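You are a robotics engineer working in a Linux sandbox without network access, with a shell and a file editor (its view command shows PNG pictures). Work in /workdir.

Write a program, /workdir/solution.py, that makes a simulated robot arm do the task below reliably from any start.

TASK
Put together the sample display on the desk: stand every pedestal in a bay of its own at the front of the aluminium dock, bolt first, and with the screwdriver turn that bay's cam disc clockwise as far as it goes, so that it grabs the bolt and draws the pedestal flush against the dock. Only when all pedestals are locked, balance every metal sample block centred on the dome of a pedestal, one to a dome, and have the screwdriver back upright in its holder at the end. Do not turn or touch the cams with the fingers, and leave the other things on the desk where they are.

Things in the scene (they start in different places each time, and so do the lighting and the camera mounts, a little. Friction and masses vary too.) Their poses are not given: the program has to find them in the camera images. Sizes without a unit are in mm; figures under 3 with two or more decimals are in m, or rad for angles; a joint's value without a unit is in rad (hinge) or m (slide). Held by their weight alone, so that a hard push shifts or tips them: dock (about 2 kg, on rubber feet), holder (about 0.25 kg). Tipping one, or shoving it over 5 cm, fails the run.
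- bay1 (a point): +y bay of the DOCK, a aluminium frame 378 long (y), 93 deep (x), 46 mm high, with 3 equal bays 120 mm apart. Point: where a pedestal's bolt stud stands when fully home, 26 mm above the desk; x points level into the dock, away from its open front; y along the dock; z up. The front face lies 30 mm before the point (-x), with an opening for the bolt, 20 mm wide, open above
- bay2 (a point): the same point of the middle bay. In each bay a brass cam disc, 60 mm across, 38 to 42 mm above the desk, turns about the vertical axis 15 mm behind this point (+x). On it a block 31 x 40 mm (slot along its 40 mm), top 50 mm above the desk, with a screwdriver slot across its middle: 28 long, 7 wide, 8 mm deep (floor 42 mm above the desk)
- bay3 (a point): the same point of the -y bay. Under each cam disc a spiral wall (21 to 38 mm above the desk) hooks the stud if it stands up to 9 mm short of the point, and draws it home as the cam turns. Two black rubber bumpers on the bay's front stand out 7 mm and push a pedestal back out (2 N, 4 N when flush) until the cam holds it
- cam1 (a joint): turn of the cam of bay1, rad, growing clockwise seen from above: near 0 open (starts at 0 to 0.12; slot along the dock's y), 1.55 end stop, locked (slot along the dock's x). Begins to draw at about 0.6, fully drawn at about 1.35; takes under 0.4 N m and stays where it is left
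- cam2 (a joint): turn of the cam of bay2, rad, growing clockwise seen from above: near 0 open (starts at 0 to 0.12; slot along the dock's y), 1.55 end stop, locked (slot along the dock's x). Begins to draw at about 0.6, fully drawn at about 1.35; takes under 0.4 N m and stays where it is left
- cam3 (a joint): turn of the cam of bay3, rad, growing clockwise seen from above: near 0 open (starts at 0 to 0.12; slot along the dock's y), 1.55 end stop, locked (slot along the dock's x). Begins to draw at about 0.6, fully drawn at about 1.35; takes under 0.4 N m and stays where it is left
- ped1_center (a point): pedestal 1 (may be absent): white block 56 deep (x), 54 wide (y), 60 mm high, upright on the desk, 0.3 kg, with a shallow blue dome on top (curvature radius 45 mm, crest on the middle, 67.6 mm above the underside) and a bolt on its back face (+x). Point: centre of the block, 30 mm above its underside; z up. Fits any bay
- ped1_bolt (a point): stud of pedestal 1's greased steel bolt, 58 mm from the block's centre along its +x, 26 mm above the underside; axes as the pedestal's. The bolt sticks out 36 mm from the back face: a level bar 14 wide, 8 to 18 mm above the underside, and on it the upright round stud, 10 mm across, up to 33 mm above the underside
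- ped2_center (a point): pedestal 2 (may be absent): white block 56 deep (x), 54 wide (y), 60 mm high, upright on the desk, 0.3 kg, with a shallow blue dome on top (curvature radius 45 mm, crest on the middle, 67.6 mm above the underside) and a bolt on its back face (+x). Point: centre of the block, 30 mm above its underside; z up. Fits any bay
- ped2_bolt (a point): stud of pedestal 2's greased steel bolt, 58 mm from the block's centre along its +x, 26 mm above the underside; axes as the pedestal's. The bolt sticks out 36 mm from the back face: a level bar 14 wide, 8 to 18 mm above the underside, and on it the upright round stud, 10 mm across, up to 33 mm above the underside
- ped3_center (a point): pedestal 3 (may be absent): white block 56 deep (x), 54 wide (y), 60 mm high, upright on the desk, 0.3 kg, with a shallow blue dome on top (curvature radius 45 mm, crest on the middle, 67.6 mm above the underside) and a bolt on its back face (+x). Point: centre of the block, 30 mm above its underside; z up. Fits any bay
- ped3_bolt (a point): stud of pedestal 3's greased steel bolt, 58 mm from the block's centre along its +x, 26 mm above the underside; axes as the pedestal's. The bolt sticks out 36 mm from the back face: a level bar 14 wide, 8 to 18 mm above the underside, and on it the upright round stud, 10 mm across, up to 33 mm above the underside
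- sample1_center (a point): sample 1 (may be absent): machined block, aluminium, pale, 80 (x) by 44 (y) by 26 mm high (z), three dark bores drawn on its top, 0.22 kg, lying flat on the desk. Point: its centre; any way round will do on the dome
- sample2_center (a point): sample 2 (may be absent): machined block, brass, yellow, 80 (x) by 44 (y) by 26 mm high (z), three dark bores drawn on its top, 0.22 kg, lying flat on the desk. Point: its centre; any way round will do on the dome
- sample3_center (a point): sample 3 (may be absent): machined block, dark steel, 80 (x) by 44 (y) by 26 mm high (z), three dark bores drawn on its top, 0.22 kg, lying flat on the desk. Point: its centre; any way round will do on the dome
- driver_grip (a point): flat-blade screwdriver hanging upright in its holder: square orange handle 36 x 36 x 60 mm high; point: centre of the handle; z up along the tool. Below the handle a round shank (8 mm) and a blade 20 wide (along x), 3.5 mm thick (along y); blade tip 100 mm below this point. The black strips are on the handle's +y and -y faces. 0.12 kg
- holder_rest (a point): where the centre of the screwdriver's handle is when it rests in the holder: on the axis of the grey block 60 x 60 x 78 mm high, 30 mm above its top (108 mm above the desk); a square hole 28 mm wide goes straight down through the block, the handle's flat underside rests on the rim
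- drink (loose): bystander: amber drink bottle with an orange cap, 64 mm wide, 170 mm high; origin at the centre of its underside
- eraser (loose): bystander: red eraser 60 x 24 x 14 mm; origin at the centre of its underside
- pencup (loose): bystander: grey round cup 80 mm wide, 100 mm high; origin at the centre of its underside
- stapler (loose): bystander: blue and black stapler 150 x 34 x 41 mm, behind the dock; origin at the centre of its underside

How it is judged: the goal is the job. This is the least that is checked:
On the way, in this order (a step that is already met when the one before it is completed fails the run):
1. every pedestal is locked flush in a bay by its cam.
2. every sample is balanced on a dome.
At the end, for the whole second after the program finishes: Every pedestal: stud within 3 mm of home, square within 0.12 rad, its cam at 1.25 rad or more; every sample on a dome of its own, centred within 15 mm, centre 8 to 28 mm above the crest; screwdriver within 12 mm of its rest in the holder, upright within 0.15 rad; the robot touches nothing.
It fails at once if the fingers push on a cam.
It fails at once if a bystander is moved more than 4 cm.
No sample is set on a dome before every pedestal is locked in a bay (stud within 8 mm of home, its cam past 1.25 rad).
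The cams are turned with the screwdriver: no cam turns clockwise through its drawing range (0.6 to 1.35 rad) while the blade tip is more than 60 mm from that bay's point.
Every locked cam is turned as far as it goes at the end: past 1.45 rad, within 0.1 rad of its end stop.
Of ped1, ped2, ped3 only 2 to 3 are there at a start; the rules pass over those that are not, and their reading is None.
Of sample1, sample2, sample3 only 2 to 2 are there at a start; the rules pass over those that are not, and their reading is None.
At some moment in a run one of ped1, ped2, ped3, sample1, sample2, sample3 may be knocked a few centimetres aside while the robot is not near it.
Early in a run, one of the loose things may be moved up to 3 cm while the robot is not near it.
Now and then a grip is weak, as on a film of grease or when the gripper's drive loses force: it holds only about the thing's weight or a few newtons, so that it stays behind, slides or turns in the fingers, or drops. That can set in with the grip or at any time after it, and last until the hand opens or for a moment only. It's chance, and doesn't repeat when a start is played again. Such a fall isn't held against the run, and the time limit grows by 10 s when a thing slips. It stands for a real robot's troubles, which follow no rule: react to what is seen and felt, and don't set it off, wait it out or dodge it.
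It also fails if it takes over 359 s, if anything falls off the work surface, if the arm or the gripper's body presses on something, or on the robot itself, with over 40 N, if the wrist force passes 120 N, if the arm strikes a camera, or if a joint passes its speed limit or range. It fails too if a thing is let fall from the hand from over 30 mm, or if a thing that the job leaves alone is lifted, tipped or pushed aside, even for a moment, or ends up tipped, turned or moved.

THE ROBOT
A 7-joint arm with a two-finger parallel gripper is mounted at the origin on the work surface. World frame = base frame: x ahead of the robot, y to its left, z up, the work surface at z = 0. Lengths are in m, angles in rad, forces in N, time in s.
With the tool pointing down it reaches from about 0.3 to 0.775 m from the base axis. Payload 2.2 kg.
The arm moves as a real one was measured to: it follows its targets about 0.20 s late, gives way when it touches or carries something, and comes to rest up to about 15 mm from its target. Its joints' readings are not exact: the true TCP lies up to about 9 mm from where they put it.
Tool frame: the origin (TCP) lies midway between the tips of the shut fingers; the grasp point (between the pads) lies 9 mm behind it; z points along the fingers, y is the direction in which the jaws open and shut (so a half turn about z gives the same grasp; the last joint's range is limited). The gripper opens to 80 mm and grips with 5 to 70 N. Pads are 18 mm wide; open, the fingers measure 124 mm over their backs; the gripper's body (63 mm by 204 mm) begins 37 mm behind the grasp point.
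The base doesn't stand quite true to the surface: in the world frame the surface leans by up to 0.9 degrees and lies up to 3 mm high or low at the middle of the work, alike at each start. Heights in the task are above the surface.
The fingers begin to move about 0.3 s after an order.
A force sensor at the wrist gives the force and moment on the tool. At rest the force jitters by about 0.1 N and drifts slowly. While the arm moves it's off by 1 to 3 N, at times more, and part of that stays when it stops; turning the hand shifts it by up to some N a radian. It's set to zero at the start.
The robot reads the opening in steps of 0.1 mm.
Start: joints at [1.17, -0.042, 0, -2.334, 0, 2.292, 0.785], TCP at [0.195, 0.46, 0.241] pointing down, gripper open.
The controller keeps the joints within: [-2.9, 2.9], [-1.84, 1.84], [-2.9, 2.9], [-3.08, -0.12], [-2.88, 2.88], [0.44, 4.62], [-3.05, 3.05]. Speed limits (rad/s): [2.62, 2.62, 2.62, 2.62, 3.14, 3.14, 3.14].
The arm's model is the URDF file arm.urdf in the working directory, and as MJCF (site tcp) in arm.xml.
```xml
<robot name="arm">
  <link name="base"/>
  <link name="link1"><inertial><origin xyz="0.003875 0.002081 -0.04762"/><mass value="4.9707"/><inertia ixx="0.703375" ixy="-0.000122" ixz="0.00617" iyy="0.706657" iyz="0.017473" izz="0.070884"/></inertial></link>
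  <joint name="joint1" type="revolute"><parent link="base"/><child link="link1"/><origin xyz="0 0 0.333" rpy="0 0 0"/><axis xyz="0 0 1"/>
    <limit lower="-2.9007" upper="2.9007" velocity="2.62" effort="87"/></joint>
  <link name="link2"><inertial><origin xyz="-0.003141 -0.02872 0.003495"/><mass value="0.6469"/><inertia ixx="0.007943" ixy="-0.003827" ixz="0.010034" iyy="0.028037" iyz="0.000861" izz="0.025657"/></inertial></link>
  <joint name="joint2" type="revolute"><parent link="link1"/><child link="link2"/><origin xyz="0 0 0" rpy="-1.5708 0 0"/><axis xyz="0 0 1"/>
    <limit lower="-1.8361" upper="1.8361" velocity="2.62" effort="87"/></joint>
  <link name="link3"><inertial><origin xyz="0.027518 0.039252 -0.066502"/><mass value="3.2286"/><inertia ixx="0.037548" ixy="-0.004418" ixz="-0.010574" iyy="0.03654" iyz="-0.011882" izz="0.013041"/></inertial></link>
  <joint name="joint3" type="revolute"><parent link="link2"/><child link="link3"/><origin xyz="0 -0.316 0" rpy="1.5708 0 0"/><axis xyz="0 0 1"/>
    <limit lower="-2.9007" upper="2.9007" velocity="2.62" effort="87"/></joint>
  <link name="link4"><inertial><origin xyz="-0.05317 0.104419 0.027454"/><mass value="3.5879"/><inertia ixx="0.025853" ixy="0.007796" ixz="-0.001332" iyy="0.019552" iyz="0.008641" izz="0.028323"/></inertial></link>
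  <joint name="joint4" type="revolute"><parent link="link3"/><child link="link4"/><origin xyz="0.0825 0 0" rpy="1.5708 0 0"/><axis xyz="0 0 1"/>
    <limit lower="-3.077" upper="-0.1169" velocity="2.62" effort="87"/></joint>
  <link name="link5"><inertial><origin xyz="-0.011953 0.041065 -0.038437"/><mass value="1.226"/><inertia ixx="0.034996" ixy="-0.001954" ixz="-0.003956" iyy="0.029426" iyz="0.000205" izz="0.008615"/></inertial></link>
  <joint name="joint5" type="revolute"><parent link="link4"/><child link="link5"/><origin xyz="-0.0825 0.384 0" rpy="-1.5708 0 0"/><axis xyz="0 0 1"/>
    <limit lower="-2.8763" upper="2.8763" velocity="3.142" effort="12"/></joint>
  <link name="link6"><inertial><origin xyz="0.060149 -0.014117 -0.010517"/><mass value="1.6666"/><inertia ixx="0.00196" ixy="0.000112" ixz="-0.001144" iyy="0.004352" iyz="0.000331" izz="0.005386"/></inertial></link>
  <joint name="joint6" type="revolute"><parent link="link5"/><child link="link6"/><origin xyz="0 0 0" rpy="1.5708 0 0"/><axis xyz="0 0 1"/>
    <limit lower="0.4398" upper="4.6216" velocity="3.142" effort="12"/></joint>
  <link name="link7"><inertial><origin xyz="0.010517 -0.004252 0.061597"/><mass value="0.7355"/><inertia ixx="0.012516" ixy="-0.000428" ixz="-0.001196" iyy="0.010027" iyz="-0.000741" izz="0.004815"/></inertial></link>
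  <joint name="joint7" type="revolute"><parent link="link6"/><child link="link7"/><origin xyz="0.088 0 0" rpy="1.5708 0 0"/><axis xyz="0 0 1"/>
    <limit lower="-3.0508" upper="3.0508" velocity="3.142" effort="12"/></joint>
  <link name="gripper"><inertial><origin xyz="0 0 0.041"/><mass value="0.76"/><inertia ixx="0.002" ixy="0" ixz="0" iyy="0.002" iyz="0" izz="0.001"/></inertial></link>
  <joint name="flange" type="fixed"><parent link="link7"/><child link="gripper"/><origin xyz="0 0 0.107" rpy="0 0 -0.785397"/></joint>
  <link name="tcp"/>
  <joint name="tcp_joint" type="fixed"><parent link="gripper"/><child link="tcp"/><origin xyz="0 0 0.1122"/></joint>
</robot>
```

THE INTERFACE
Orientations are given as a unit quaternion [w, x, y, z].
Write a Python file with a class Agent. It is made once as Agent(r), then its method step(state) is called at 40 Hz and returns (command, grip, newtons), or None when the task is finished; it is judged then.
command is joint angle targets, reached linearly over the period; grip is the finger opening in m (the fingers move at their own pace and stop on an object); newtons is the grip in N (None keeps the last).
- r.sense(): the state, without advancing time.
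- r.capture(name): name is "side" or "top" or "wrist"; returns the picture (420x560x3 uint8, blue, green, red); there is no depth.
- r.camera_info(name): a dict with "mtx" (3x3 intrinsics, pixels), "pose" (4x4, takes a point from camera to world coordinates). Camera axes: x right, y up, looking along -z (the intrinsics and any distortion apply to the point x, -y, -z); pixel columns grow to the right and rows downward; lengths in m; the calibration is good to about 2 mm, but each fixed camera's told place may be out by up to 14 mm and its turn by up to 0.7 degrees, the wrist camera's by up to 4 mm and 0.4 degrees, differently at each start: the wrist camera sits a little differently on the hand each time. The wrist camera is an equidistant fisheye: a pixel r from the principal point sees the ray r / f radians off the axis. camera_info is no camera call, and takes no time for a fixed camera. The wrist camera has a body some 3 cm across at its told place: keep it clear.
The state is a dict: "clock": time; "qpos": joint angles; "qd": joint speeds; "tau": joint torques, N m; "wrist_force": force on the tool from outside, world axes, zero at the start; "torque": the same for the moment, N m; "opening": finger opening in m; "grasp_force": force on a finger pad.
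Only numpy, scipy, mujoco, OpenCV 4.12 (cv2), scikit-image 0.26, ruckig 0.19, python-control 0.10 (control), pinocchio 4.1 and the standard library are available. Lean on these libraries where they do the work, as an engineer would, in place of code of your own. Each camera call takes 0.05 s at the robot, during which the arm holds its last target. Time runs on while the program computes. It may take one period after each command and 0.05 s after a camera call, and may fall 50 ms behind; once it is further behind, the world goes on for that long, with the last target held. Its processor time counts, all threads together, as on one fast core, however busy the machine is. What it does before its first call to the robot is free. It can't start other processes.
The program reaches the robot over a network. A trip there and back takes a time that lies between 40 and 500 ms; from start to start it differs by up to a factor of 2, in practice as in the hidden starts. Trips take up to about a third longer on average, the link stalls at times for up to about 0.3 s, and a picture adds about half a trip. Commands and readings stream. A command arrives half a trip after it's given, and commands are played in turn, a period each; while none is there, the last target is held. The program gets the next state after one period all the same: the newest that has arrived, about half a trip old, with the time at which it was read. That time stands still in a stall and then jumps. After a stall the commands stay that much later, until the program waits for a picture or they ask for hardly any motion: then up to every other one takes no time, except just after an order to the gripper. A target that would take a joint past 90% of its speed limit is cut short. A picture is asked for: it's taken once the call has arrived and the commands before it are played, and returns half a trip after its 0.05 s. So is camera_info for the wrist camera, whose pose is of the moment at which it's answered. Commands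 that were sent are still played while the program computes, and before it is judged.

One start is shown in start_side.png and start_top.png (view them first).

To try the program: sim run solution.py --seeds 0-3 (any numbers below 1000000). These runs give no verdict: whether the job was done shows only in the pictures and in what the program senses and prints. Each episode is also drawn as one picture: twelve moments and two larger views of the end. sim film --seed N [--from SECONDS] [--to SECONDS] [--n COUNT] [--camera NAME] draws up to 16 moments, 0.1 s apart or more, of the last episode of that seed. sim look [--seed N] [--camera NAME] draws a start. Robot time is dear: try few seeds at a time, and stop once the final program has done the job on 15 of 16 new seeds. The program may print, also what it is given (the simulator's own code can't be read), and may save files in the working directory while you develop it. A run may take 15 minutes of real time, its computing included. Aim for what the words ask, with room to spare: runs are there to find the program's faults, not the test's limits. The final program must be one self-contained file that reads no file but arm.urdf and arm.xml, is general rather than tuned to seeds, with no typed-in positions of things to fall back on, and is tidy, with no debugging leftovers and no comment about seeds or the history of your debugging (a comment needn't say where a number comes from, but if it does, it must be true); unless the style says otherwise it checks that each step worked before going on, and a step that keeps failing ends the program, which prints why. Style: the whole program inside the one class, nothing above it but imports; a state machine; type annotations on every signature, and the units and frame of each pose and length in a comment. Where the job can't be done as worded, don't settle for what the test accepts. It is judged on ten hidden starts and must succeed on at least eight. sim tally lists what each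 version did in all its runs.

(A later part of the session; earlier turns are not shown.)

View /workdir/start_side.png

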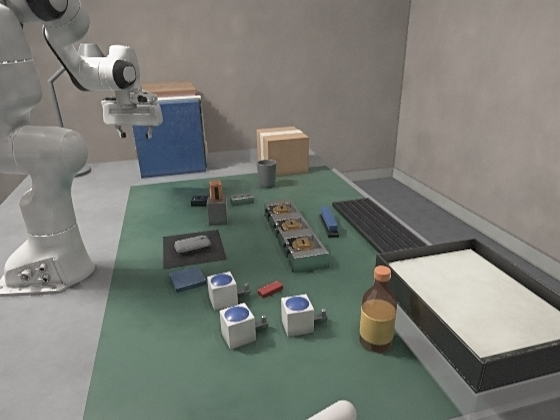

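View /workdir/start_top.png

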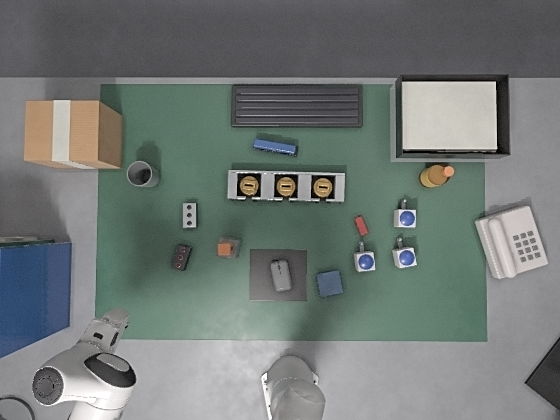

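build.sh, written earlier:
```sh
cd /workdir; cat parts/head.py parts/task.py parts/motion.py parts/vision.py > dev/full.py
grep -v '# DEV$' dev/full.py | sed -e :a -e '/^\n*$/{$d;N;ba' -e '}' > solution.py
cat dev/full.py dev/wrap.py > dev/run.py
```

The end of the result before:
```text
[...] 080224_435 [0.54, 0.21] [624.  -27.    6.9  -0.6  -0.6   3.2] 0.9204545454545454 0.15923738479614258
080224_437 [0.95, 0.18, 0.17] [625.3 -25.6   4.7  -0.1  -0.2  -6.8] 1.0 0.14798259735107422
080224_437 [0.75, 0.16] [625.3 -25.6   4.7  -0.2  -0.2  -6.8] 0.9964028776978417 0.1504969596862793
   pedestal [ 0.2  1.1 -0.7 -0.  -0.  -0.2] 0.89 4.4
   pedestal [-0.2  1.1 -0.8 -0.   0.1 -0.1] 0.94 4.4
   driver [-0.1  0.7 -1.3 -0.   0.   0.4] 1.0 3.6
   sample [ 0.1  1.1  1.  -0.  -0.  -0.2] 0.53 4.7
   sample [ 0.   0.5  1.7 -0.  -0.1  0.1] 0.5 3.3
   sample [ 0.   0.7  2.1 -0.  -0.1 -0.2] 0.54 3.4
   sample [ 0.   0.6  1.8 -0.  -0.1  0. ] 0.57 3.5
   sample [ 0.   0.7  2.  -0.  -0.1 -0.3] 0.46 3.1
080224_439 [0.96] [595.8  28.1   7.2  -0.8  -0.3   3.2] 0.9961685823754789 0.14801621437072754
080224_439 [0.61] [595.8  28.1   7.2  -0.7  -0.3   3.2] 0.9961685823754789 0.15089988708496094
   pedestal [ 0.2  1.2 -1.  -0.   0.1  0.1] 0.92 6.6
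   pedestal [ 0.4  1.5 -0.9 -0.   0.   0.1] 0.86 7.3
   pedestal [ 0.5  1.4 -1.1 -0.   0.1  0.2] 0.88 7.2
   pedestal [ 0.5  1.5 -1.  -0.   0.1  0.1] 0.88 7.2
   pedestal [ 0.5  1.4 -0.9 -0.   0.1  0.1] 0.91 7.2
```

```bash
cd /workdir; sh build.sh; wc -l parts/*.py solution.py; cat parts/head.py parts/task.py
```

```bash
cd /workdir; cat dev/wrap.py build.sh; sim tally
```

```text
   130 parts/head.py
   158 parts/motion.py
   865 parts/task.py
   275 parts/vision.py
  1404 solution.py
  2832 total
from __future__ import annotations

from collections import Counter, deque
from itertools import combinations, product
from types import SimpleNamespace
from typing import Any, Callable, Generator, Iterator, Sequence

import cv2
import mujoco
import numpy as np
from ruckig import ControlInterface, InputParameter, OutputParameter, Result, Ruckig, Synchronization
from scipy.optimize import least_squares
from skimage.feature import peak_local_max


class Agent:
    """Locks the pedestals in the dock with the screwdriver, then balances the samples on the domes.

    A state machine: each state is a generator that yields once per control period and returns the
    next state. A failed check raises RuntimeError, which leads to the `recover` state.

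    Lengths are in m, angles in rad, forces in N. Poses are 4x4 matrices. Frames:
      world   the robot's base frame, as the joint readings have it
      hand    at the TCP; x towards the wrist camera, y along the jaws' travel, z up the fingers
      thing   on the desk under the thing's middle, axes as in the task (the screwdriver: as in its holder)
      dock    on the desk under the middle bay's point; x into the dock, y along it
    A `spot` is (x, y, z, yaw) of the upright hand frame in the world. A `box` is (x0, x1, y0, y1, z0, z1).
    """

    Steps = Iterator[None]
    State = Generator[None, None, str]

    PERIOD = 0.025  # s
    MAX_FAILURES = 4  # of one state

    # The arm's controller, and its joints' dry friction.
    JOINT_STIFFNESS = (40, 30, 50, 25, 35, 25, 10)  # N m/rad
    JOINT_DAMPING = (4.6, 6.9, 5.7, 5.7, 3.4, 2.3, 1.1)  # N m s/rad
    HAND_STIFFNESS = (380, 380, 400, 15, 15, 15)  # N/m and N m/rad, world axes, at the flange
    HAND_DAMPING = (37, 37, 37, 2, 2, 2)  # N s/m and N m s/rad, likewise
    FRICTION = np.array([0.70, 1.13, 0.65, 0.80, 0.60, 0.61, 0.37])  # N m
    BIAS = np.array([-0.13, -1.1, -0.13, 0.4, 0.0, 0.2, 0.0])  # N m that its own gravity compensation leaves over
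    LEAN = np.array([0.6, 0.0, 0.6, 0.0, 0.0, 0.0, 0.0])  # N m more, times the sine of the first joint's angle
    LEVER = np.array([0.5, 0.55, 0, 0.45, 0, 0.3, 0.06])  # m moved at the work per rad of each driven joint
    DRIVEN = [0, 1, 3, 5, 6]  # the joints that an upright hand needs
    FLANGE = 0.1122  # m above the TCP, hand frame

    # Boxes (m, hand frame) round the gripper's body, the wrist camera and the wrist.
    HAND_BOXES = ((-0.032, 0.032, -0.102, 0.102, 0.046, 0.112), (0.030, 0.098, -0.037, 0.001, 0.074, 0.112),
                  (-0.055, 0.055, -0.055, 0.055, 0.112, 0.200))

    DESK = (0.2, 0.78, -0.62, 0.62)  # x0, x1, y0, y1 (m, world): the part of the desk within reach
    BAY_Y = (0.120, 0.0, -0.120)  # m, dock frame
    CAM_X = 0.015  # m, the cams' axes, dock frame
    CAM_STOP = 1.55  # rad, clockwise from above
    BLADE_PLAY = 0.21  # rad that the blade turns in the slot, from its middle, before it bears
    STUD = (0.058, 0.0, 0.0)  # m, under the stud, pedestal frame
    CREST = 0.0676  # m, pedestal frame
    TIP = (0.0, 0.0, 0.008)  # m, blade tip, screwdriver frame
    PADS = (0.0, 0.0, 0.009)  # m, the grasp point, hand frame
    SAMPLES = 2

    # Per thing: mass (kg), width between the jaws (m), TCP height for the grasp (m, thing's frame),
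    # grip (N), edge model while held, and boxes round it (m, thing's frame).
    THINGS = {
        "pedestal": SimpleNamespace(mass=0.30, width=0.054, height=0.030, newtons=60, edges="held pedestal", boxes=(
            (-0.028, 0.028, -0.027, 0.027, 0.0, 0.068), (0.028, 0.064, -0.007, 0.007, 0.008, 0.033))),
        "sample": SimpleNamespace(mass=0.22, width=0.044, height=0.008, newtons=50, edges="sample", boxes=(
            (-0.040, 0.040, -0.022, 0.022, 0.0, 0.026),)),
        "driver": SimpleNamespace(mass=0.12, width=0.036, height=0.100, newtons=70, edges="held handle", boxes=(
            (-0.018, 0.018, -0.018, 0.018, 0.078, 0.138), (-0.010, 0.010, -0.004, 0.004, 0.008, 0.078))),
    }

    def __init__(self, r: Any) -> None:
        """Set up the models, and start from where the arm stands."""
        cv2.setNumThreads(1)
        self.model = mujoco.MjModel.from_xml_path("arm.xml")
        self.data = mujoco.MjData(self.model)
        self.edges = self._edge_models()
        self.planner, self.plan = Ruckig(4, self.PERIOD), InputParameter(4)
        self.plan.synchronization = Synchronization.Phase

        self.robot = r
        info = r.camera_info("wrist")
        self.state = r.sense()
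        self.joints = np.array(self.state["qpos"])  # rad, the joint reference
        hand = self._hand()
        self.wrist_mtx = np.array(info["mtx"])
        self.mount = np.linalg.inv(hand) @ info["pose"]  # wrist camera's pose, hand frame
        self.body_mask = self._mask_body()
        self.park = np.r_[hand[:3, 3], self._yaw(hand)]  # spot out of the top camera's way
        self._jump(self.park)
        self.opening, self.newtons = 0.080, 30.0  # m, N

        self.lead = np.zeros(7)  # rad by which the targets lead the reference
        self.shove = np.zeros(3)  # N, world axes: force that the hand adds to following the reference
        self.bias, self.friction = self.BIAS.copy(), self.FRICTION.copy()  # N m
        self.belief = [np.diag([0.3 * f, 0.07 * f]) ** 2 for f in self.FRICTION]  # covariance of those two
        self.slid_from = self.joints.copy()  # rad: where each joint stood when it was last seen to slide
        self.learned_at = self.park  # spot
        self.wrenches: deque[np.ndarray] = deque(maxlen=3)  # N and N m, world axes
        self.tare = np.zeros(6)

        self.top_offset = np.zeros(3)  # m, world: correction to the top camera's told place
        self.dock = np.eye(4)  # pose, world
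        self.holder = np.eye(4)  # pose, world
        self.driver: np.ndarray | None = None  # pose, world, while it rests in the holder
        self.bystanders: dict[str, np.ndarray] = {}  # poses, world
        self.loose: dict[str, list[np.ndarray]] = {"pedestal": [], "sample": []}  # poses, world
        self.pedestals = 0
        self.surveyed = False  # whether nothing has been fetched since the loose things were listed
        # Per bay: its y (m, dock frame), its cam's turn (rad), the poses (dock frame) of its pedestal and sample.
        self.bays = [SimpleNamespace(y=y, cam=0.0, pedestal=None, sample=None, centred=False) for y in self.BAY_Y]
        self.bay = self.bays[0]  # the one being worked on
        self.held: SimpleNamespace | None = None
        self.machine = self._run()

    def step(self, state: dict[str, Any]) -> tuple[np.ndarray, float, float] | None:
        """One control period: joint targets (rad), finger opening (m) and grip (N), or None at the end."""
        self.state = state
        self.wrenches.append(np.r_[state["wrist_force"], state["torque"]])
        travel = state["qpos"] - self.slid_from
        self.slid = np.where(np.abs(travel) > 0.0003, np.sign(travel), self.slid)
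        self.slid_from = np.where(np.abs(travel) > 0.0003, state["qpos"], self.slid_from)
        try:
            next(self.machine)
        except StopIteration:
            return None
        return self._servo(), self.opening, self.newtons

    # ------------------------------------------------------------------ state machine

    def _run(self) -> Steps:
        """Run the states until the job is done or one of them keeps failing."""
        states = {"calibrate": self._calibrate, "survey": self._survey, "inspect": self._inspect,
                  "fetch pedestal": self._fetch_pedestal, "seat pedestal": self._seat_pedestal,
                  "fetch driver": self._fetch_driver, "lock cam": self._lock_cam,
                  "return driver": self._return_driver, "centre pedestal": self._centre_pedestal,
                  "fetch sample": self._fetch_sample, "balance sample": self._balance_sample,
                  "confirm": self._confirm, "recover": self._recover}
        failures: Counter[str] = Counter()
        name = "calibrate"
        while name != "done":
            print(f"{self.state['clock']:6.1f} s  {name}")
            try:
                name = yield from states[name]()
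            except RuntimeError as error:
                failures[name] += 1
                print(f"{self.state['clock']:6.1f} s  {name} failed: {error}")
                yield from self._brake()
                if failures[name] >= self.MAX_FAILURES:
                    print(f"Giving up: '{name}' failed {failures[name]} times, last because {error}.")
                    return
                name = "calibrate" if name == "calibrate" else "recover"
        print(f"{self.state['clock']:6.1f} s  done")

    def _next_job(self) -> str:
        """The state that the scene calls for."""
        filled = [bay for bay in self.bays if bay.pedestal is not None]
        topped = [bay for bay in filled if bay.sample is not None]
        missing = (len(filled) + len(self.loose["pedestal"]) < self.pedestals
                   or len(topped) + len(self.loose["sample"]) < self.SAMPLES)
        if missing and not self.surveyed:
            return "survey"
        if len(filled) < self.pedestals:
            return "fetch pedestal"
        if any(not self._locked(bay) for bay in filled):
            return "fetch driver"
        if self._off_centre():
            return "centre pedestal"
        return "fetch sample" if len(topped) < self.SAMPLES else "confirm"

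    def _calibrate(self) -> State:
        """Find the dock, and the wrist camera's true mount by turning the hand above it; then list the things."""
        yield from self._travel(self.park, 0.15)
        yield from self._rest()
        top = self._top_view()
        seen_from_top = self._find_dock(top)
        views = []
        for turn in (1.4, 0.0, -1.4):
            yield from self._travel(np.r_[seen_from_top[:2, 3], 0.18, self._yaw(seen_from_top) + turn], 0.18)
            yield from self._settle(0.005)
            views.append(self._wrist_view())
        yaws = self._yaw(seen_from_top) + np.array([-0.02, 0.0, 0.02])
        fits = [self._fit(views[1], self.edges["dock"], guess, [0.01] * 3 + [0.02] * 3, (12, 8, 4, 2))
                for floor in (0.008, -0.004)
                for guess in self._search(views[1], self.edges["dock"], self._area(seen_from_top, 0.045), floor, yaws, 0.04, 0.15)[:1]]
        self._require(bool(fits), "the wrist camera does not see the dock")
        guess = max(fits, key=lambda fit: fit[1])[0]

        def mount(x: np.ndarray) -> np.ndarray:
            return self._pose(x[6:9]) @ self.mount @ self._shift(np.r_[0, 0, 0, x[9:]])

        x = self._adjust(views, self.edges["dock"],
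                         lambda x, view: np.linalg.inv(view.hand @ mount(x)) @ guess @ self._shift(x),
                         [0.01] * 3 + [0.02] * 3 + [0.003, 0.003, 0.001] + [0.004, 0.004, 0.001], (12, 8, 4, 2.5, 2))
        self.dock = guess @ self._shift(x)
        for view in views:
            view.pose = view.hand @ mount(x)
        self._require(min(self._support(view, self.dock, self.edges["dock"]) for view in views) > 0.6,
                      "the wrist camera's views of the dock disagree")
        self.mount = mount(x)
        self.body_mask = self._mask_body()
        self.log("mount", x[6:9] * 1e3, x[9:] * 57.3)  # DEV
        offset = self.dock[:3, 3] - seen_from_top[:3, 3]
        self.top_offset += offset
        top.pose[:3, 3] += offset
        self._list_things(top)
        return self._next_job()

    def _survey(self) -> State:
        """Move aside and list anew what lies on the desk."""
        yield from self._travel(self.park, 0.15)
        yield from self._rest()
        self._list_things(self._top_view())
        return "inspect"

    def _inspect(self) -> State:
        """Look at the whole dock from above: cams, pedestals in the bays, samples on the domes."""
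        yield from self._travel(self._dock_spot((-0.070, 0.018, 0.175)), 0.12)
        yield from self._settle(0.005)
        view = self._wrist_view()
        self._track_dock(view)
        for bay in self.bays:
            bay.cam = self._read_cam(view, bay)
            bay.sample = self._read_sample(view, bay) if self._locked(bay) else None
            if bay.sample is None:
                self._read_pedestal(view, bay)
        for kind, poses in self.loose.items():
            self.loose[kind] = [pose for pose in poses
                                if all(self._apart(pose, other) > 0.035 for other in self._placed(kind))]
        return self._next_job()

    def _confirm(self) -> State:
        """Give the samples time to roll off if they are going to, and look again."""
        yield from self._pause(2.0)
        job = yield from self._inspect()
        return "done" if job == "confirm" else job

    def _fetch_pedestal(self) -> State:
        """Pick up the loose pedestal that is nearest the dock, and choose its bay."""
        self._require(bool(self.loose["pedestal"]), "a pedestal is neither in a bay nor standing on the desk")
        self.loose["pedestal"].sort(key=lambda pose: self._apart(pose, self.dock))
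        pose = yield from self._locate("pedestal", self.loose["pedestal"].pop(0))
        spot = self._plan_grasp("pedestal", pose)
        self._require(spot is not None, "there is no room for the hand round the pedestal")
        stud = self._apply(np.linalg.inv(self.dock) @ pose, self.STUD)  # m, dock frame
        free = [bay for bay in self.bays if bay.pedestal is None and bay.cam < 0.4]
        self._require(bool(free), "no open bay is left")
        wanted = self.pedestals - sum(bay.pedestal is not None for bay in self.bays)
        entered = [bay for bay in free if abs(stud[1] - bay.y) < 0.015 and -0.025 < stud[0] < 0.01]
        # Of the bays farthest from the holder, the one farthest from the pedestal is filled first.
        roomy = sorted(free, key=lambda bay: -self._apart(self.dock @ self._pose((0, bay.y, 0)), self.holder))
        self.bay = entered[0] if entered else max(roomy[:wanted], key=lambda bay: abs(stud[1] - bay.y))
        yield from self._grasp("pedestal", pose, spot)
        if entered:  # the stud is under the cam disc: it has to come out level
            yield from self._move(self.spot + (0, 0, 0.001, 0), 0.02)
            yield from self._move(self.spot - np.r_[(stud[0] + 0.026) * self.dock[:3, 0], 0], 0.02)
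        yield from self._lift(0.012)
        return "seat pedestal"

    def _seat_pedestal(self) -> State:
        """Lower the bolt into the bay's opening, slide the stud under the cam and let go."""
        def aim(short: float, height: float) -> np.ndarray:
            """Spot with the stud `short` of home and the underside at `height` (m, dock frame)."""
            return self._aim(self.STUD, self.dock @ self._pose((-short, self.bay.y, height)))

        entry = 0.027  # m short of home: between the front wall's face and the cam disc
< truncated lines 275-773 >
...here it can be grasped; its new pose."""
        thing = self.THINGS["sample"]
        outline, body = self._hand_points(0.0), self._box_points(thing.boxes[0], 0.012)
        for distance, way, turn in product(np.arange(0.03, 0.13, 0.02), (1, -1), (np.pi / 2, -np.pi / 2)):
            moved = pose @ self._pose((way * distance, 0, 0))
            start, end = (pose @ self._pose((way * x, 0, thing.height), turn) for x in (-0.066, distance - 0.053))
            swept = np.vstack([self._apply(start, outline), self._apply(end, outline), self._apply(moved, body)])
            if self._clearance(swept) > 0.006 and self._plan_grasp("sample", moved @ self._pose((-way * 0.01, 0, 0))) is not None:
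                break
        else:
            raise RuntimeError("there is no room to grasp the sample, nor to push it clear")
        first = self._reachable(np.r_[start[:3, 3], self._yaw(start)])
        self.log("push", distance, way, turn)  # DEV
        self.opening = 0.0
        yield from self._travel(first + (0, 0, 0.040, 0), 0.10)
        yield from self._settle(0.002)
        yield from self._descend(first)
        yield from self._move(np.r_[end[:3, 3], first[3]], 0.04, until=lambda: np.linalg.norm(self._wrench()[:3]) > 8.0)
        yield from self._move(self.spot + np.r_[-0.008 * way * pose[:2, 0], 0, 0], 0.05)
        yield from self._move(self.spot + (0, 0, 0.040, 0), 0.1)
        return moved

    # ------------------------------------------------------------------ the scene

    def _top_view(self) -> SimpleNamespace:
        """A picture from the top camera, with its pose (world)."""
        image, info = self.robot.capture("top"), self.robot.camera_info("top")
        return SimpleNamespace(image=image.astype(np.float32), clear=np.ones(image.shape[:2], np.float32),
                               pose=self._pose(self.top_offset) @ info["pose"], mtx=np.array(info["mtx"]), fisheye=False)

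    def _mask_body(self) -> np.ndarray:
        """Ones where the wrist camera sees past the gripper's body, zeros elsewhere."""
        flat = (np.dstack(np.meshgrid(np.arange(560), np.arange(420))) - self.wrist_mtx[:2, 2]) / self.wrist_mtx[0, 0]
        angle = np.linalg.norm(flat, axis=2, keepdims=True)
        rays = np.dstack([flat * (1, -1) * np.sinc(angle / np.pi), -np.cos(angle)]) @ self.mount[:3, :3].T
        rim = np.array([0.018, 0.0, 0.046]) - self.mount[:3, 3]  # m, hand axes: from the camera to the body's rim
        return (rays[..., 2] * rim[0] > rays[..., 0] * rim[2]).astype(np.float32)

    def _wrist_view(self) -> SimpleNamespace:
        """A picture from the resting wrist camera, with its pose and the hand's (world), the gripper masked out."""
        image = self.robot.capture("wrist")
        self.state = self.robot.sense()
        hand = self._hand()
        view = SimpleNamespace(image=image.astype(np.float32), clear=self.body_mask, pose=hand @ self.mount,
                               hand=hand, mtx=self.wrist_mtx, fisheye=True)
        return self._hide(view, hand, self._finger_boxes(self.state["opening"]))

    def _unmasked(self, view: SimpleNamespace) -> SimpleNamespace:
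        """A wrist view with the fingers left in, for a load that stands before them."""
        return SimpleNamespace(**{**vars(view), "clear": self.body_mask})

    def _hide_load(self, view: SimpleNamespace) -> SimpleNamespace:
        """The view without what the load covers."""
        return self._hide(view, view.hand @ self.held.grip, self.held.boxes)

    @staticmethod
    def _area(pose: np.ndarray, reach: float) -> tuple[float, ...]:
        """(x0, x1, y0, y1) in m, world: the square within `reach` (m) of a pose (world)."""
        return pose[0, 3] - reach, pose[0, 3] + reach, pose[1, 3] - reach, pose[1, 3] + reach

    @staticmethod
    def _apart(one: np.ndarray, other: np.ndarray) -> float:
        """Level distance (m) between two poses given in one frame."""
        return float(np.linalg.norm(one[:2, 3] - other[:2, 3]))

    def _placed(self, kind: str) -> list[np.ndarray]:
        """Poses (world) of the pedestals that are in bays, or of the samples that are on domes."""
        return [self.dock @ getattr(bay, kind) for bay in self.bays if getattr(bay, kind) is not None]

    def _outline(self, kind: str) -> np.ndarray:
        """The edge model (m, thing's frame) of a thing that stands free."""
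        return self.edges["handle" if kind == "driver" else kind]

    def _find_dock(self, top: SimpleNamespace) -> np.ndarray:
        """Rough pose (world) of the dock, facing the robot, from three cam discs in a row in a top view."""
        discs = [pose[:3, 3] for pose in self._search(top, self.edges["disc"], self.DESK, 0.0, [0.0], 0.04, 0.45)[:8]]
        for row in combinations(discs, 3):
            right, middle, left = sorted(row, key=lambda point: point[1])
            along = left - right
            if abs(np.linalg.norm(along) - 0.240) < 0.015 and np.linalg.norm(middle - (left + right) / 2) < 0.008:
                return self._pose(middle, np.arctan2(-along[0], along[1])) @ self._pose((-self.CAM_X, 0, 0))
        raise RuntimeError("the dock's three cam discs are not in sight")

    def _find(self, kind: str, view: SimpleNamespace, area: Sequence[float], floor: float) -> list[np.ndarray]:
        """Rough poses (world) of the things of a kind that stand at height `floor` in an area (m, world), best first."""
        if kind == "sample":
            return self._search(view, self.edges["sample on mat"], area, floor, np.arange(-1.55, 1.6, 0.1), 0.04, 0.5)
        quarter = np.arange(-0.75, 0.8, 0.125)
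        if kind == "driver":
            return self._search(view, self.edges["handle"], area, floor, quarter, 0.04, 0.78)
        return [max((pose @ self._pose((0, 0, 0), turn) for turn in np.arange(4) * np.pi / 2),
                    key=lambda turned: self._bolt_contrast(view, turned))
                for pose in self._search(view, self.edges["top"], area, floor, quarter, 0.04, 0.62)]

    def _bolt_contrast(self, view: SimpleNamespace, pose: np.ndarray) -> float:
        """How much the place of the bolt of a pedestal at `pose` (world) differs in colour from the desk beside it."""
        strips = np.array([[(x, y, 0.018) for x in np.arange(0.040, 0.063, 0.002)] for y in (-0.014, 0.0, 0.014)])
        left, bolt, right = self._read(view.image, self._pixels(view, pose, strips))
        return float(np.minimum(np.linalg.norm(bolt - left, axis=1), np.linalg.norm(bolt - right, axis=1)).mean())

    def _list_things(self, top: SimpleNamespace) -> None:
        """Note from a top view where the pedestals, the samples, the screwdriver and the tall bystanders are."""
        area, floor = self.DESK, self.dock[2, 3]
        self.surveyed = True
        self.loose["pedestal"] = self._find("pedestal", top, area, floor)
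        self.loose["sample"] = self._find("sample", top, area, floor)[:self.SAMPLES]
        self.driver = next(iter(self._find("driver", top, area, floor)), None)
        if not self.pedestals:
            self._require(self.driver is not None and len(self.loose["pedestal"]) >= 2,
                          "the screwdriver or the pedestals are not in sight")
            self.pedestals, self.holder = min(len(self.loose["pedestal"]), len(self.bays)), self.driver
            known = [self.driver, *self.loose["sample"], *(self.dock @ self._pose((self.CAM_X, y, 0)) for y in self.BAY_Y)]
            for name in ("cap", "cup"):
                for pose in self._search(top, self.edges[name], area, floor, [0.0], 0.04, 0.68):
                    if all(self._apart(pose, other) > 0.06 for other in known):
                        self.bystanders.setdefault(name, pose)
        self.log("things", {k: [self.show(p) for p in v] for k, v in self.loose.items()}, {k: self.show(p) for k, p in self.bystanders.items()})  # DEV

    def _track_bystanders(self, top: SimpleNamespace) -> None:
        """Follow the tall bystanders in a top view, in case one has been moved."""
        for name, pose in self.bystanders.items():
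            found = self._search(top, self.edges[name], self._area(pose, 0.04), pose[2, 3], [0.0], 0.04, 0.72)
            self.bystanders[name] = found[0] if found else pose

    def _track_dock(self, view: SimpleNamespace) -> None:
        """Measure the dock anew, so that it is exact as seen from where the hand now is."""
        for kind in self.loose:
            for pose in self._placed(kind):
                view = self._hide(view, pose, self.THINGS[kind].boxes[:1])
        pose, support = self._fit(view, self.edges["dock"], self.dock, [0.004] * 3 + [0.006] * 3, (10, 6, 3, 2))
        self.log("dock", self.show(pose), support)  # DEV
        self._require(support > 0.55, "the dock is not where it was")
        self.dock = pose

    def _track_holder(self, view: SimpleNamespace, guess: np.ndarray) -> None:
        """Measure the holder near `guess` (world)."""
        if self.held is None:
            view = self._hide(view, guess, self.THINGS["driver"].boxes[:1])
        pose, support = self._fit(view, self.edges["holder"], guess, (0.003, 0.003, 0.002, 0.003, 0.003, 0.15), (10, 6, 3, 2))
        self.log("holder", self.show(pose), support)  # DEV
        self.holder = pose if support > 0.5 else guess

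    def _track_grip(self, view: SimpleNamespace) -> bool:
        """Measure how the load sits in the fingers; True if it has slipped since it was last seen."""
        held, view = self.held, self._unmasked(view)
        edges = self.edges[held.edges]

        def hanging(slip: np.ndarray) -> np.ndarray:
            """Pose (world) of the load after a slip: x, y, z (m, hand axes) and a swing (rad) about the pads."""
            return view.hand @ self._shift(np.r_[self.PADS + slip[:3], 0, slip[3], 0]) @ self._pose(
                np.negative(self.PADS)) @ held.grip

        def refine(start: np.ndarray) -> tuple[np.ndarray, float]:
            slip = start + self._adjust([view], edges, lambda x, _: np.linalg.inv(view.pose) @ hanging(start + x),
                                        (3e-4, 5e-4, 0.004, 0.02), (9, 6, 3, 2))
            return slip, self._support(view, hanging(slip), edges)

        slip, support = refine(np.zeros(4))
        if support < held.support - 0.15:
            starts = [np.array([0, 0, slide, swing])
                      for slide, swing in product(np.arange(-0.030, 0.0081, 0.001), np.arange(-0.28, 0.29, 0.04))]
            other, other_support = refine(max(starts, key=lambda start: self._support(view, hanging(start), edges)))
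            self.log("rescan", other * (1e3, 1e3, 1e3, 57.3), other_support, support)  # DEV
            if other_support > support + 0.1:
                slip, support = other, other_support
        self.log("grip", slip * (1e3, 1e3, 1e3, 57.3), support)  # DEV
        lost = support < min(0.4, held.support - 0.15)
        slip[3] *= abs(slip[3]) > 0.055  # a smaller swing can't be told from noise
        slipped = lost or abs(slip[2]) > 0.0025 or slip[3] != 0
        if slipped:
            print(f"{self.state['clock']:6.1f} s  the {held.kind} has slipped in the fingers")
            held.grip, held.weak = np.linalg.inv(view.hand) @ hanging(slip), True
        held.askew = lost or abs(held.grip[0, 2]) > 0.09
        return slipped

    def _track_blade(self, view: SimpleNamespace) -> None:
        """Refine where the held screwdriver's blade is across the jaws, from the blade itself."""
        pose, support = self._fit(self._unmasked(view), self.edges["held driver"], view.hand @ self.held.grip,
                                  (1e-4, 5e-4, 1e-4, 0.004, 1e-4, 1e-4), (3, 2))
        self.log("blade", self._apply(np.linalg.inv(view.hand) @ pose, self.TIP) * 1e3, support)  # DEV
        if support > 0.5:
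            self.held.grip = np.linalg.inv(view.hand) @ pose

    def _track_work(self) -> SimpleNamespace:
        """Measure the load and the dock in one wrist picture; gives the view with the load masked out."""
        view = self._wrist_view()
        self._track_grip(view)
        self._require(not self.held.askew, f"the {self.held.kind} hangs askew")
        view = self._hide_load(view)
        self._track_dock(view)
        return view

    def _read_cam(self, view: SimpleNamespace, bay: SimpleNamespace) -> float:
        """Turn (rad, clockwise) of a bay's cam, from its slot."""
        axis = self.dock @ self._pose((self.CAM_X, bay.y, 0))
        guess = max((axis @ self._pose((0, 0, 0), -cam) for cam in np.arange(-0.05, 1.65, 0.04)),
                    key=lambda pose: self._support(view, pose, self.edges["slot"]))
        pose, support = self._fit(view, self.edges["slot"], guess, (5e-4, 5e-4, 2e-4, 1e-4, 1e-4, 0.1), (3, 2))
        self.log("slot", self.show(np.linalg.inv(axis) @ pose), support)  # DEV
        self._require(support > 0.45, "a cam's slot can't be made out")
        return -self._yaw(np.linalg.inv(axis) @ pose)

    def _read_pedestal(self, view: SimpleNamespace, bay: SimpleNamespace) -> None:
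        """Note the bay's pedestal if the cam can reach its stud; one that stands short counts as loose."""
        nominal = self.dock @ self._pose((-0.062, bay.y, 0))
        yaws = self._yaw(self.dock) + np.arange(-0.3, 0.31, 0.1)
        bay.pedestal = None
        for guess in self._search(view, self.edges["top"], self._area(nominal, 0.03), nominal[2, 3], yaws, 0.04, 0.45)[:1]:
            guess[:3, :3] = self.dock[:3, :3] @ self._pose((0, 0, 0), self._yaw(guess) - self._yaw(self.dock))[:3, :3]
            pose, support = self._fit(view, self.edges["top"], guess, (0.005, 0.005, 2e-4, 1e-3, 1e-3, 0.1))
            local = np.linalg.inv(self.dock) @ pose
            stud = self._apply(local, self.STUD) - (0, bay.y, 0)  # m from home, dock axes
            reach = 0.0086 if bay.cam < 1.0 else 0.003
            self.log("ped", stud * 1e3, self._yaw(local), support)  # DEV
            if support > 0.5 and stud[0] > -reach and abs(stud[1]) < 0.005 and abs(self._yaw(local)) < 0.12:
                bay.pedestal = local
            elif support > 0.5 and all(self._apart(pose, other) > 0.035 for other in self.loose["pedestal"]):
                self.loose["pedestal"].append(pose)

    def _read_sample(self, view: SimpleNamespace, bay: SimpleNamespace) -> np.ndarray | None:
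        """Pose (dock frame) of the sample that is balanced on the bay's dome, if there is one."""
        crest = self.dock @ bay.pedestal @ self._pose((0, 0, self.CREST))
        for guess in self._find("sample", view, self._area(crest, 0.02), crest[2, 3])[:1]:
            pose, support = self._fit(view, self.edges["sample"], guess, (0.005, 0.005, 0.001, 0.05, 0.05, 0.1))
            self.log("sample", self.show(np.linalg.inv(crest) @ pose), support)  # DEV
            if support > 0.5 and self._apart(pose, crest) < 0.012:
                return np.linalg.inv(self.dock) @ pose
        return None
```

```text


import pickle, time, traceback, os
np.set_printoptions(precision=3, suppress=True, linewidth=200)
Base = Agent
class Agent(Base):
    def __init__(s, r):
        s.lines=[]; s.rec=[]; s.fits=[]; s.trace=[]; s.nv=0
        Base.__init__(s, r)
        s.tag=time.strftime('%H%M%S')+'_%d'%(abs(s.mount[0,3])*1e6%1000)
        print('tag', s.tag)
        import builtins
        globals()['print']=s.say
    def say(s,*a):
        import builtins
        if not a[0].split('s  ')[-1].replace(' ','') in ('fetchpedestal','seatpedestal','inspect','fetchdriver','lockcam','returndriver','centrepedestal','fetchsample','balancesample','confirm','calibrate'): builtins.print(*a)
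        s.lines.append(' '.join(map(str,a)))
    def log(s,*a): s.lines.append('   %6.1f [v%d] '%(s.state['clock'],s.nv-1)+' '.join(str(round(x,3) if isinstance(x,float) else x) for x in a))
    def show(s,T,y=0): return np.round(np.r_[(T[:3,3]-(0,y,0))*1e3,cv2.Rodrigues(T[:3,:3].copy())[0].ravel()*57.3],1)
    def keep(s,v):
        v.id=s.nv; s.nv+=1
        s.rec.append(dict(vars(v),image=v.image.astype('uint8'),clear=np.packbits(v.clear>0),t=s.state['clock'],grip=None if s.held is None else s.held.grip,kind=None if s.held is None else s.held.kind,dock=s.dock,opening=s.state['opening'])); return v
    def _wrist_view(s): return s.keep(Base._wrist_view(s))
    def _top_view(s): return s.keep(Base._top_view(s))
    def _fit(s,v,edges,guess,spread,*a):
        r=Base._fit(s,v,edges,guess,spread,*a)
        s.fits.append((v.id,edges,r[0],r[1],np.packbits(v.clear>0)))
        return r
    def inject(s,o): return o
    def dump(s):
        open(f'data/{s.tag}.log','w').write('\n'.join(s.lines)+'\n')
        for r in s.rec: r['image']=cv2.imencode('.png',r['image'])[1]
        pickle.dump((s.rec,s.fits,np.array(s.trace)),open(f'data/{s.tag}.pkl','wb'))
    def step(s,st):
        try: o=s.inject(Base.step(s,st))
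        except Exception:
            print(traceback.format_exc()); o=None
        s.trace.append(np.r_[st['clock'],s.spot[:4],s._spot_now()[:4],st['wrist_force'],st['torque'],st['opening'],st['grasp_force'],s.bias,s.friction,st['qpos']])
        if o is None or st['clock']>355:
            s.dump(); return None
        return o
cd /workdir; cat parts/head.py parts/task.py parts/motion.py parts/vision.py > dev/full.py
grep -v '# DEV$' dev/full.py | sed -e :a -e '/^\n*$/{$d;N;ba' -e '}' > solution.py
cat dev/full.py dev/wrap.py > dev/run.py
version 1, dev/p0.py: 1 runs, on seeds 0; peak wrist force 0 N, highest fall 0 mm, largest shift of a thing to be left alone 0 mm
version 2, dev/p1.py: 1 runs, on seeds 0; peak wrist force 25 N, highest fall 0 mm, largest shift of a thing to be left alone 0 mm
version 3, dev/run.py: 1 runs, on seeds 0; peak wrist force 5 N, highest fall 0 mm, largest shift of a thing to be left alone 0 mm
version 4, dev/run.py: 3 runs, on seeds 3-5; peak wrist force 11 N, highest fall 0 mm, largest shift of a thing to be left alone 0 mm
version 5, dev/run.py: 3 runs, on seeds 5-7; peak wrist force 14 N, highest fall 0 mm, largest shift of a thing to be left alone 0 mm
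version 6, dev/run.py: 3 runs, on seeds 8-10; peak wrist force 6 N, highest fall 0 mm, largest shift of a thing to be left alone 0 mm
The program as it stands hasn't run.
```

```bash
cd /workdir; sed -n 140,400p parts/task.py
```

```bash
cd /workdir; sed -n 400,650p parts/task.py
```

```bash
cd /workdir; cat parts/motion.py
```

```bash
cd /workdir; cat parts/vision.py
```

```bash
cd /workdir; rm -f data/0* data/1* data/2*; ls data; sim run dev/run.py --seeds 8-10
```

```text
        yield from self._settle(0.002)
        self._track_work()
        yield from self._align(lambda: aim(entry, 0.046), 0.0007)
        yield from self._touch_down(lambda: aim(entry, 0.0), 0.006, 0.006, "the desk in front of the bay")
        yield from self._move(self.spot + (0, 0, 0.0015, 0), 0.02)
        yield from self._settle(0.001)
        self._track_work()
        # Let go when the bumpers are barely pressed: from deeper they would throw the pedestal back out of reach.
        slide = np.r_[(aim(0.0058, 0.0) - aim(entry, 0.0))[:3], 0]
        start = aim(entry, 0.0)
        start[2] = self.spot[2]
        yield from self._move(start, 0.02)
        blocked = yield from self._move(start + slide, 0.02, until=lambda: self._push(self.dock[:3, 0]) > 7.0)
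        yield from self._rest()
        self._require(not blocked, "the bolt does not slide into the bay")
        yield from self._move(self.spot - (0, 0, 0.008, 0), 0.008, until=lambda: self._push((0, 0, -1)) > 1.5)
        yield from self._release()
        self.bay.pedestal = self._pose((-0.064, self.bay.y, 0))
        return "inspect"

    def _fetch_driver(self) -> State:
        """Take the screwdriver out of its holder by the faces with the black strips."""
        self._require(self.driver is not None, "the screwdriver is not in its holder")
        pose = yield from self._locate("driver", self.driver)
        for _ in range(2):
            spot = self._reachable(np.r_[pose[:2, 3], pose[2, 3] + self.THINGS["driver"].height, self._yaw(pose)])
            yield from self._travel(spot + (0, 0, 0.060, 0), 0.12)
            yield from self._rest()
            front = self._wrist_view()
            face = self._pixels(front, pose, self._box_points((0.018, 0.018, -0.003, 0.003, 0.10, 0.12), 0.002))
            colour = self._read(front.image, face[None]).mean((0, 1))
            if colour[2] > 1.5 * colour[0]:
                break
            pose = pose @ self._pose((0, 0, 0), np.pi / 2)
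        self.driver = None
        yield from self._grasp("driver", pose, spot)
        yield from self._lift(0.020)
        yield from self._move(self.spot + (0, 0, 0.065, 0), 0.15, blend=0.2)
        return "lock cam"

    def _lock_cam(self) -> State:
        """Put the blade in the slot of the next open cam that has a pedestal, and turn it to its stop."""
        todo = [bay for bay in self.bays if bay.pedestal is not None and not self._locked(bay)]
        if not todo:
            return "return driver"
        bay = todo[-1]

        def aim(height: float, cam: float, aside: float = 0.0) -> np.ndarray:
            """Spot with the blade along the slot at `cam` (rad), `aside` of it, the tip at `height` (m, dock frame)."""
            slot = self.dock @ self._pose((self.CAM_X, bay.y, height), np.pi / 2 - cam)
            return self._aim(self.TIP, slot @ self._pose((0, aside, 0)))

        def regrip(height: float, aside: float) -> Iterator[None]:
            self.held.grip = self.held.first_grip
            yield from self._regrip(aim(height, bay.cam, aside))

        def halted(torque: float) -> bool:
            """Whether the cam resists with `torque` (N m), or the handle is prising the fingers open."""
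            return self._wrench()[5] > torque or self.state["opening"] > self.held.width + 0.004

        # Beside the slot, the blade shows against plain brass and has something to stand on if it slips.
        yield from self._travel(aim(0.060, bay.cam, 0.008), 0.0)
        yield from self._settle(0.002)
        view = self._track_work()
        if self.held.weak:
            yield from regrip(0.050, 0.008)
            yield from self._lift(0.010)
            return "lock cam"
        self._track_blade(view)
        if self._fit(view, self.edges["top"], self.dock @ bay.pedestal, [0.001] * 3 + [0.005] * 3, (4, 2))[1] < 0.4:
            print(f"{self.state['clock']:6.1f} s  a pedestal has left its bay")
            bay.pedestal = None
            return "lock cam"
        yield from self._align(lambda: aim(0.055, bay.cam), 0.0006)
        self._track_work()
        self.log("recheck", self.show(np.linalg.inv(self._hand()) @ self._spot_pose(aim(0.055, bay.cam))))  # DEV
        if np.linalg.norm((aim(0.055, bay.cam) - self._spot_now())[:2]) > 0.0009:
            yield from self._align(lambda: aim(0.055, bay.cam), 0.0006)
        yield from self._touch_down(lambda: aim(0.0415, bay.cam), 0.012, 0.004, "the floor of the slot")
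        if self.held.weak:
            yield from regrip(0.042, 0.0)
        yield from self._move(self.spot + (0, 0, 0.001, 0), 0.02)
        yield from self._rest()
        height = 0.042 + self.spot[2] - aim(0.042, bay.cam)[2]  # m, dock frame: the tip just clear of the floor

        end = self.CAM_STOP + self.BLADE_PLAY
        for cam in np.linspace(bay.cam, end - 0.04, 6)[1:]:
            if (yield from self._move(aim(height, cam), 0.02, turn=0.7, blend=0.3, until=lambda: halted(0.55))):
                break
        else:
            yield from self._move(aim(height, end + 0.22), 0.02, turn=0.12, until=lambda: halted(0.42))
        turned = np.pi / 2 + self._yaw(self.dock) - self._yaw(self._hand())
        at_stop = self._wrench()[5] > 0.35 and turned > end - 0.05
        self.log("turned", at_stop, turned, self._wrench())  # DEV
        bay.cam = self.CAM_STOP if at_stop else float(np.clip(turned - self.BLADE_PLAY - 0.1, bay.cam, 1.4))
        yield from self._move(aim(height, bay.cam), 0.02, turn=0.7)
        yield from self._rest()
        if self.held.weak:
            yield from regrip(0.042, 0.0)
        yield from self._lift(0.016)
        if not at_stop:
            yield from self._move(aim(0.062, bay.cam) - np.r_[0.022 * self._hand()[:3, 0], 0], 0.05)
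            yield from self._rest()
            bay.cam = self._read_cam(self._track_work(), bay)
            self._require(self._locked(bay), f"the cam has only turned to {bay.cam:.2f} rad")
        return "lock cam"

    def _return_driver(self) -> State:
        """Hang the screwdriver back in its holder and check that it rests there."""
        def aim(height: float) -> np.ndarray:
            """Spot that has the blade square on the holder's axis, tip at `height` (m, holder frame)."""
            return self._aim(self.TIP, self.holder @ self._pose((0, 0, height)))

        yield from self._travel(aim(0.095), 0.0)
        yield from self._settle(0.002)
        view = self._wrist_view()
        self._track_grip(view)
        self._track_holder(self._hide_load(view), self.holder)
        yield from self._align(lambda: aim(0.088), 0.001)
        yield from self._touch_down(lambda: aim(self.TIP[2]), 0.008, 0.008, "the holder's rim")
        yield from self._release()
        self.driver = self.holder
        yield from self._move(self.spot + (0, 0, 0.070, 0), 0.15)
        yield from self._rest()
        pose, support = self._fit(self._wrist_view(), self.edges["handle"], self.holder,
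                                  (0.004, 0.004, 0.002, 0.005, 0.005, 0.1))
        self.log("driver rests", self.show(np.linalg.inv(self.holder) @ pose), support)  # DEV
        self._require(support > 0.5 and self._apart(pose, self.holder) < 0.006, "the screwdriver is not in its rest")
        return "inspect"

    def _centre_pedestal(self) -> State:
        """Slide a locked pedestal, which the cam's spiral has dragged aside, back to the middle of its bay.

        A steady push would have it break free and overshoot, so it is moved in short taps.
        """
        bay = self._off_centre()[0]
        bay.centred = True
        spot = self._dock_spot(self._apply(bay.pedestal, (0, 0, self.THINGS["pedestal"].height)))
        self.opening = 0.072
        yield from self._travel(spot + (0, 0, 0.050, 0), 0.0)
        yield from self._settle(0.002)
        yield from self._descend(spot)
        self.newtons = 40.0
        yield from self._set_fingers(0.0)
        force, before = 10.0, np.inf  # N, m
        for _ in range(10):
            view = self._wrist_view()
            self._jump(self._spot_now())
            self._track_dock(view)
            aside = (np.linalg.inv(self.dock) @ view.hand)[1, 3] - bay.y  # m, dock frame
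            self.log("tap", force, aside * 1e3, (np.linalg.inv(self._spot_pose(spot)) @ view.hand)[:3, 3] * 1e3)  # DEV
            if abs(aside) < 0.001:
                break
            if abs(aside - before) < 0.0005:
                force = min(force + 3.0, 22.0)
            elif aside * before < 0 and np.isfinite(before):
                force -= 2.0
            self.shove, before = -np.sign(aside) * force * self.dock[:3, 1], aside
            yield from self._pause(0.05)
            self.shove = np.zeros(3)
            yield from self._rest()
        yield from self._release(0.072)
        return "centre pedestal" if self._off_centre() else "inspect"

    def _fetch_sample(self) -> State:
        """Pick up a sample, pushing it clear first if the hand has no room round it."""
        self._require(bool(self.loose["sample"]), "a sample is neither on a dome nor lying on the desk")
        self.loose["sample"].sort(key=lambda pose: -self._apart(pose, self.holder))
        pose = self.loose["sample"].pop(0)
        for _ in range(3):
            pose = yield from self._locate("sample", pose)
            spot = self._plan_grasp("sample", pose)
            if spot is not None:
                yield from self._grasp("sample", pose, spot)
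                yield from self._lift(0.010)
                return "balance sample"
            pose = yield from self._push_clear(pose)
        raise RuntimeError("there is no room for the hand round the sample")

    def _balance_sample(self) -> State:
        """Set the sample's middle on the crest of a free dome, gently, and let go."""
        free = [bay for bay in self.bays if bay.pedestal is not None and bay.sample is None]
        bay = max(free, key=lambda bay: self._apart(self.dock @ bay.pedestal, self.holder))

        def aim(height: float) -> np.ndarray:
            """Spot that has the middle of the sample's underside `height` (m) above the crest."""
            return self._aim((0, 0, 0), self.dock @ self._pose(self._apply(bay.pedestal, (0, 0, self.CREST + height))))

        yield from self._travel(aim(0.015), 0.08)
        yield from self._settle(0.002)
        self._track_work()
        yield from self._align(lambda: aim(0.007), 0.0005)
        yield from self._touch_down(lambda: aim(0.0), 0.007, 0.006, "the dome", 0.006, 1.0)
        self.log("on dome", (self._spot_now() - aim(0.0)) * 1e3)  # DEV
        yield from self._release()
        bay.sample = bay.pedestal @ self._pose((0, 0, self.CREST))
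        yield from self._move(self.spot + (0, 0, 0.030, 0), 0.05, blend=0.3)
        return "inspect"

    def _recover(self) -> State:
        """Get the hand free, emptying it in a safe place if need be, and take stock."""
        if self.held is not None and self.state["opening"] > self.held.width - 0.006:
            if self.held.kind == "driver":
                yield from self._move(self.spot + (0, 0, 0.015, 0), 0.03)
                return "return driver" if self.held.askew else "lock cam"
            yield from self._travel(self.held.taken_at + (0, 0, 0.030, 0), 0.08)
            yield from self._rest()
            yield from self._move(self.held.taken_at - (0, 0, 0.010, 0), 0.02,
                                  until=lambda: self._push((0, 0, -1)) > 5.0)
        yield from self._release(0.080)
        yield from self._move(self.spot + (0, 0, 0.060, 0), 0.1)
        return "survey"

    # ------------------------------------------------------------------ checks

    @staticmethod
    def _require(condition: bool, otherwise: str) -> None:
        """Fail the present state, with a reason, unless the condition holds."""
        if not condition:
            raise RuntimeError(otherwise)

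    def _locked(self, bay: SimpleNamespace) -> bool:
        """Whether the bay has a pedestal and its cam is at the stop."""
        return bay.pedestal is not None and bay.cam > self.CAM_STOP - 0.06

    def _off_centre(self) -> list[SimpleNamespace]:
        """The bays whose pedestal is locked with its stud over 1.5 mm aside and has not been centred yet."""
        return [bay for bay in self.bays if self._locked(bay) and bay.sample is None and not bay.centred
                and abs(self._apply(bay.pedestal, self.STUD)[1] - bay.y) > 0.0015]

    def _wrench(self) -> np.ndarray:
        """Force (N) and moment (N m) on the hand since it last rested, world axes."""
        return np.median(self.wrenches, axis=0) - self.tare

    def _push(self, direction: Sequence[float]) -> float:
        """How hard (N) the hand pushes in a direction (world)."""
        return float(-self._wrench()[:3] @ direction)

    def _watch(self) -> None:
        """Fail on a collision, or when the load has left the fingers."""
        self._require(np.linalg.norm(self._wrench()[:3]) < 22.0, "the hand ran into something")
        if self.held is not None:
            self._require(self.state["opening"] > self.held.width - 0.006, f"the {self.held.kind} slipped out")
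            if self.state["grasp_force"] < self.held.newtons / 2 or self.state["opening"] > self.held.width + 0.003:
                self.held.weak = True

    # ------------------------------------------------------------------ handling

    def _brake(self) -> Steps:
        """Bring the reference to a halt, and take the load off whatever the hand presses on."""
        self.plan.control_interface = ControlInterface.Velocity
        output = OutputParameter(4)
        self.planner.reset()
        while self.planner.update(self.plan, output) == Result.Working:
            output.pass_to_input(self.plan)
            self.spot = np.array(output.new_position)
            yield
        self.plan.control_interface = ControlInterface.Position
        yield from self._rest()
        self._jump(self._spot_now())
        yield from self._rest()
```

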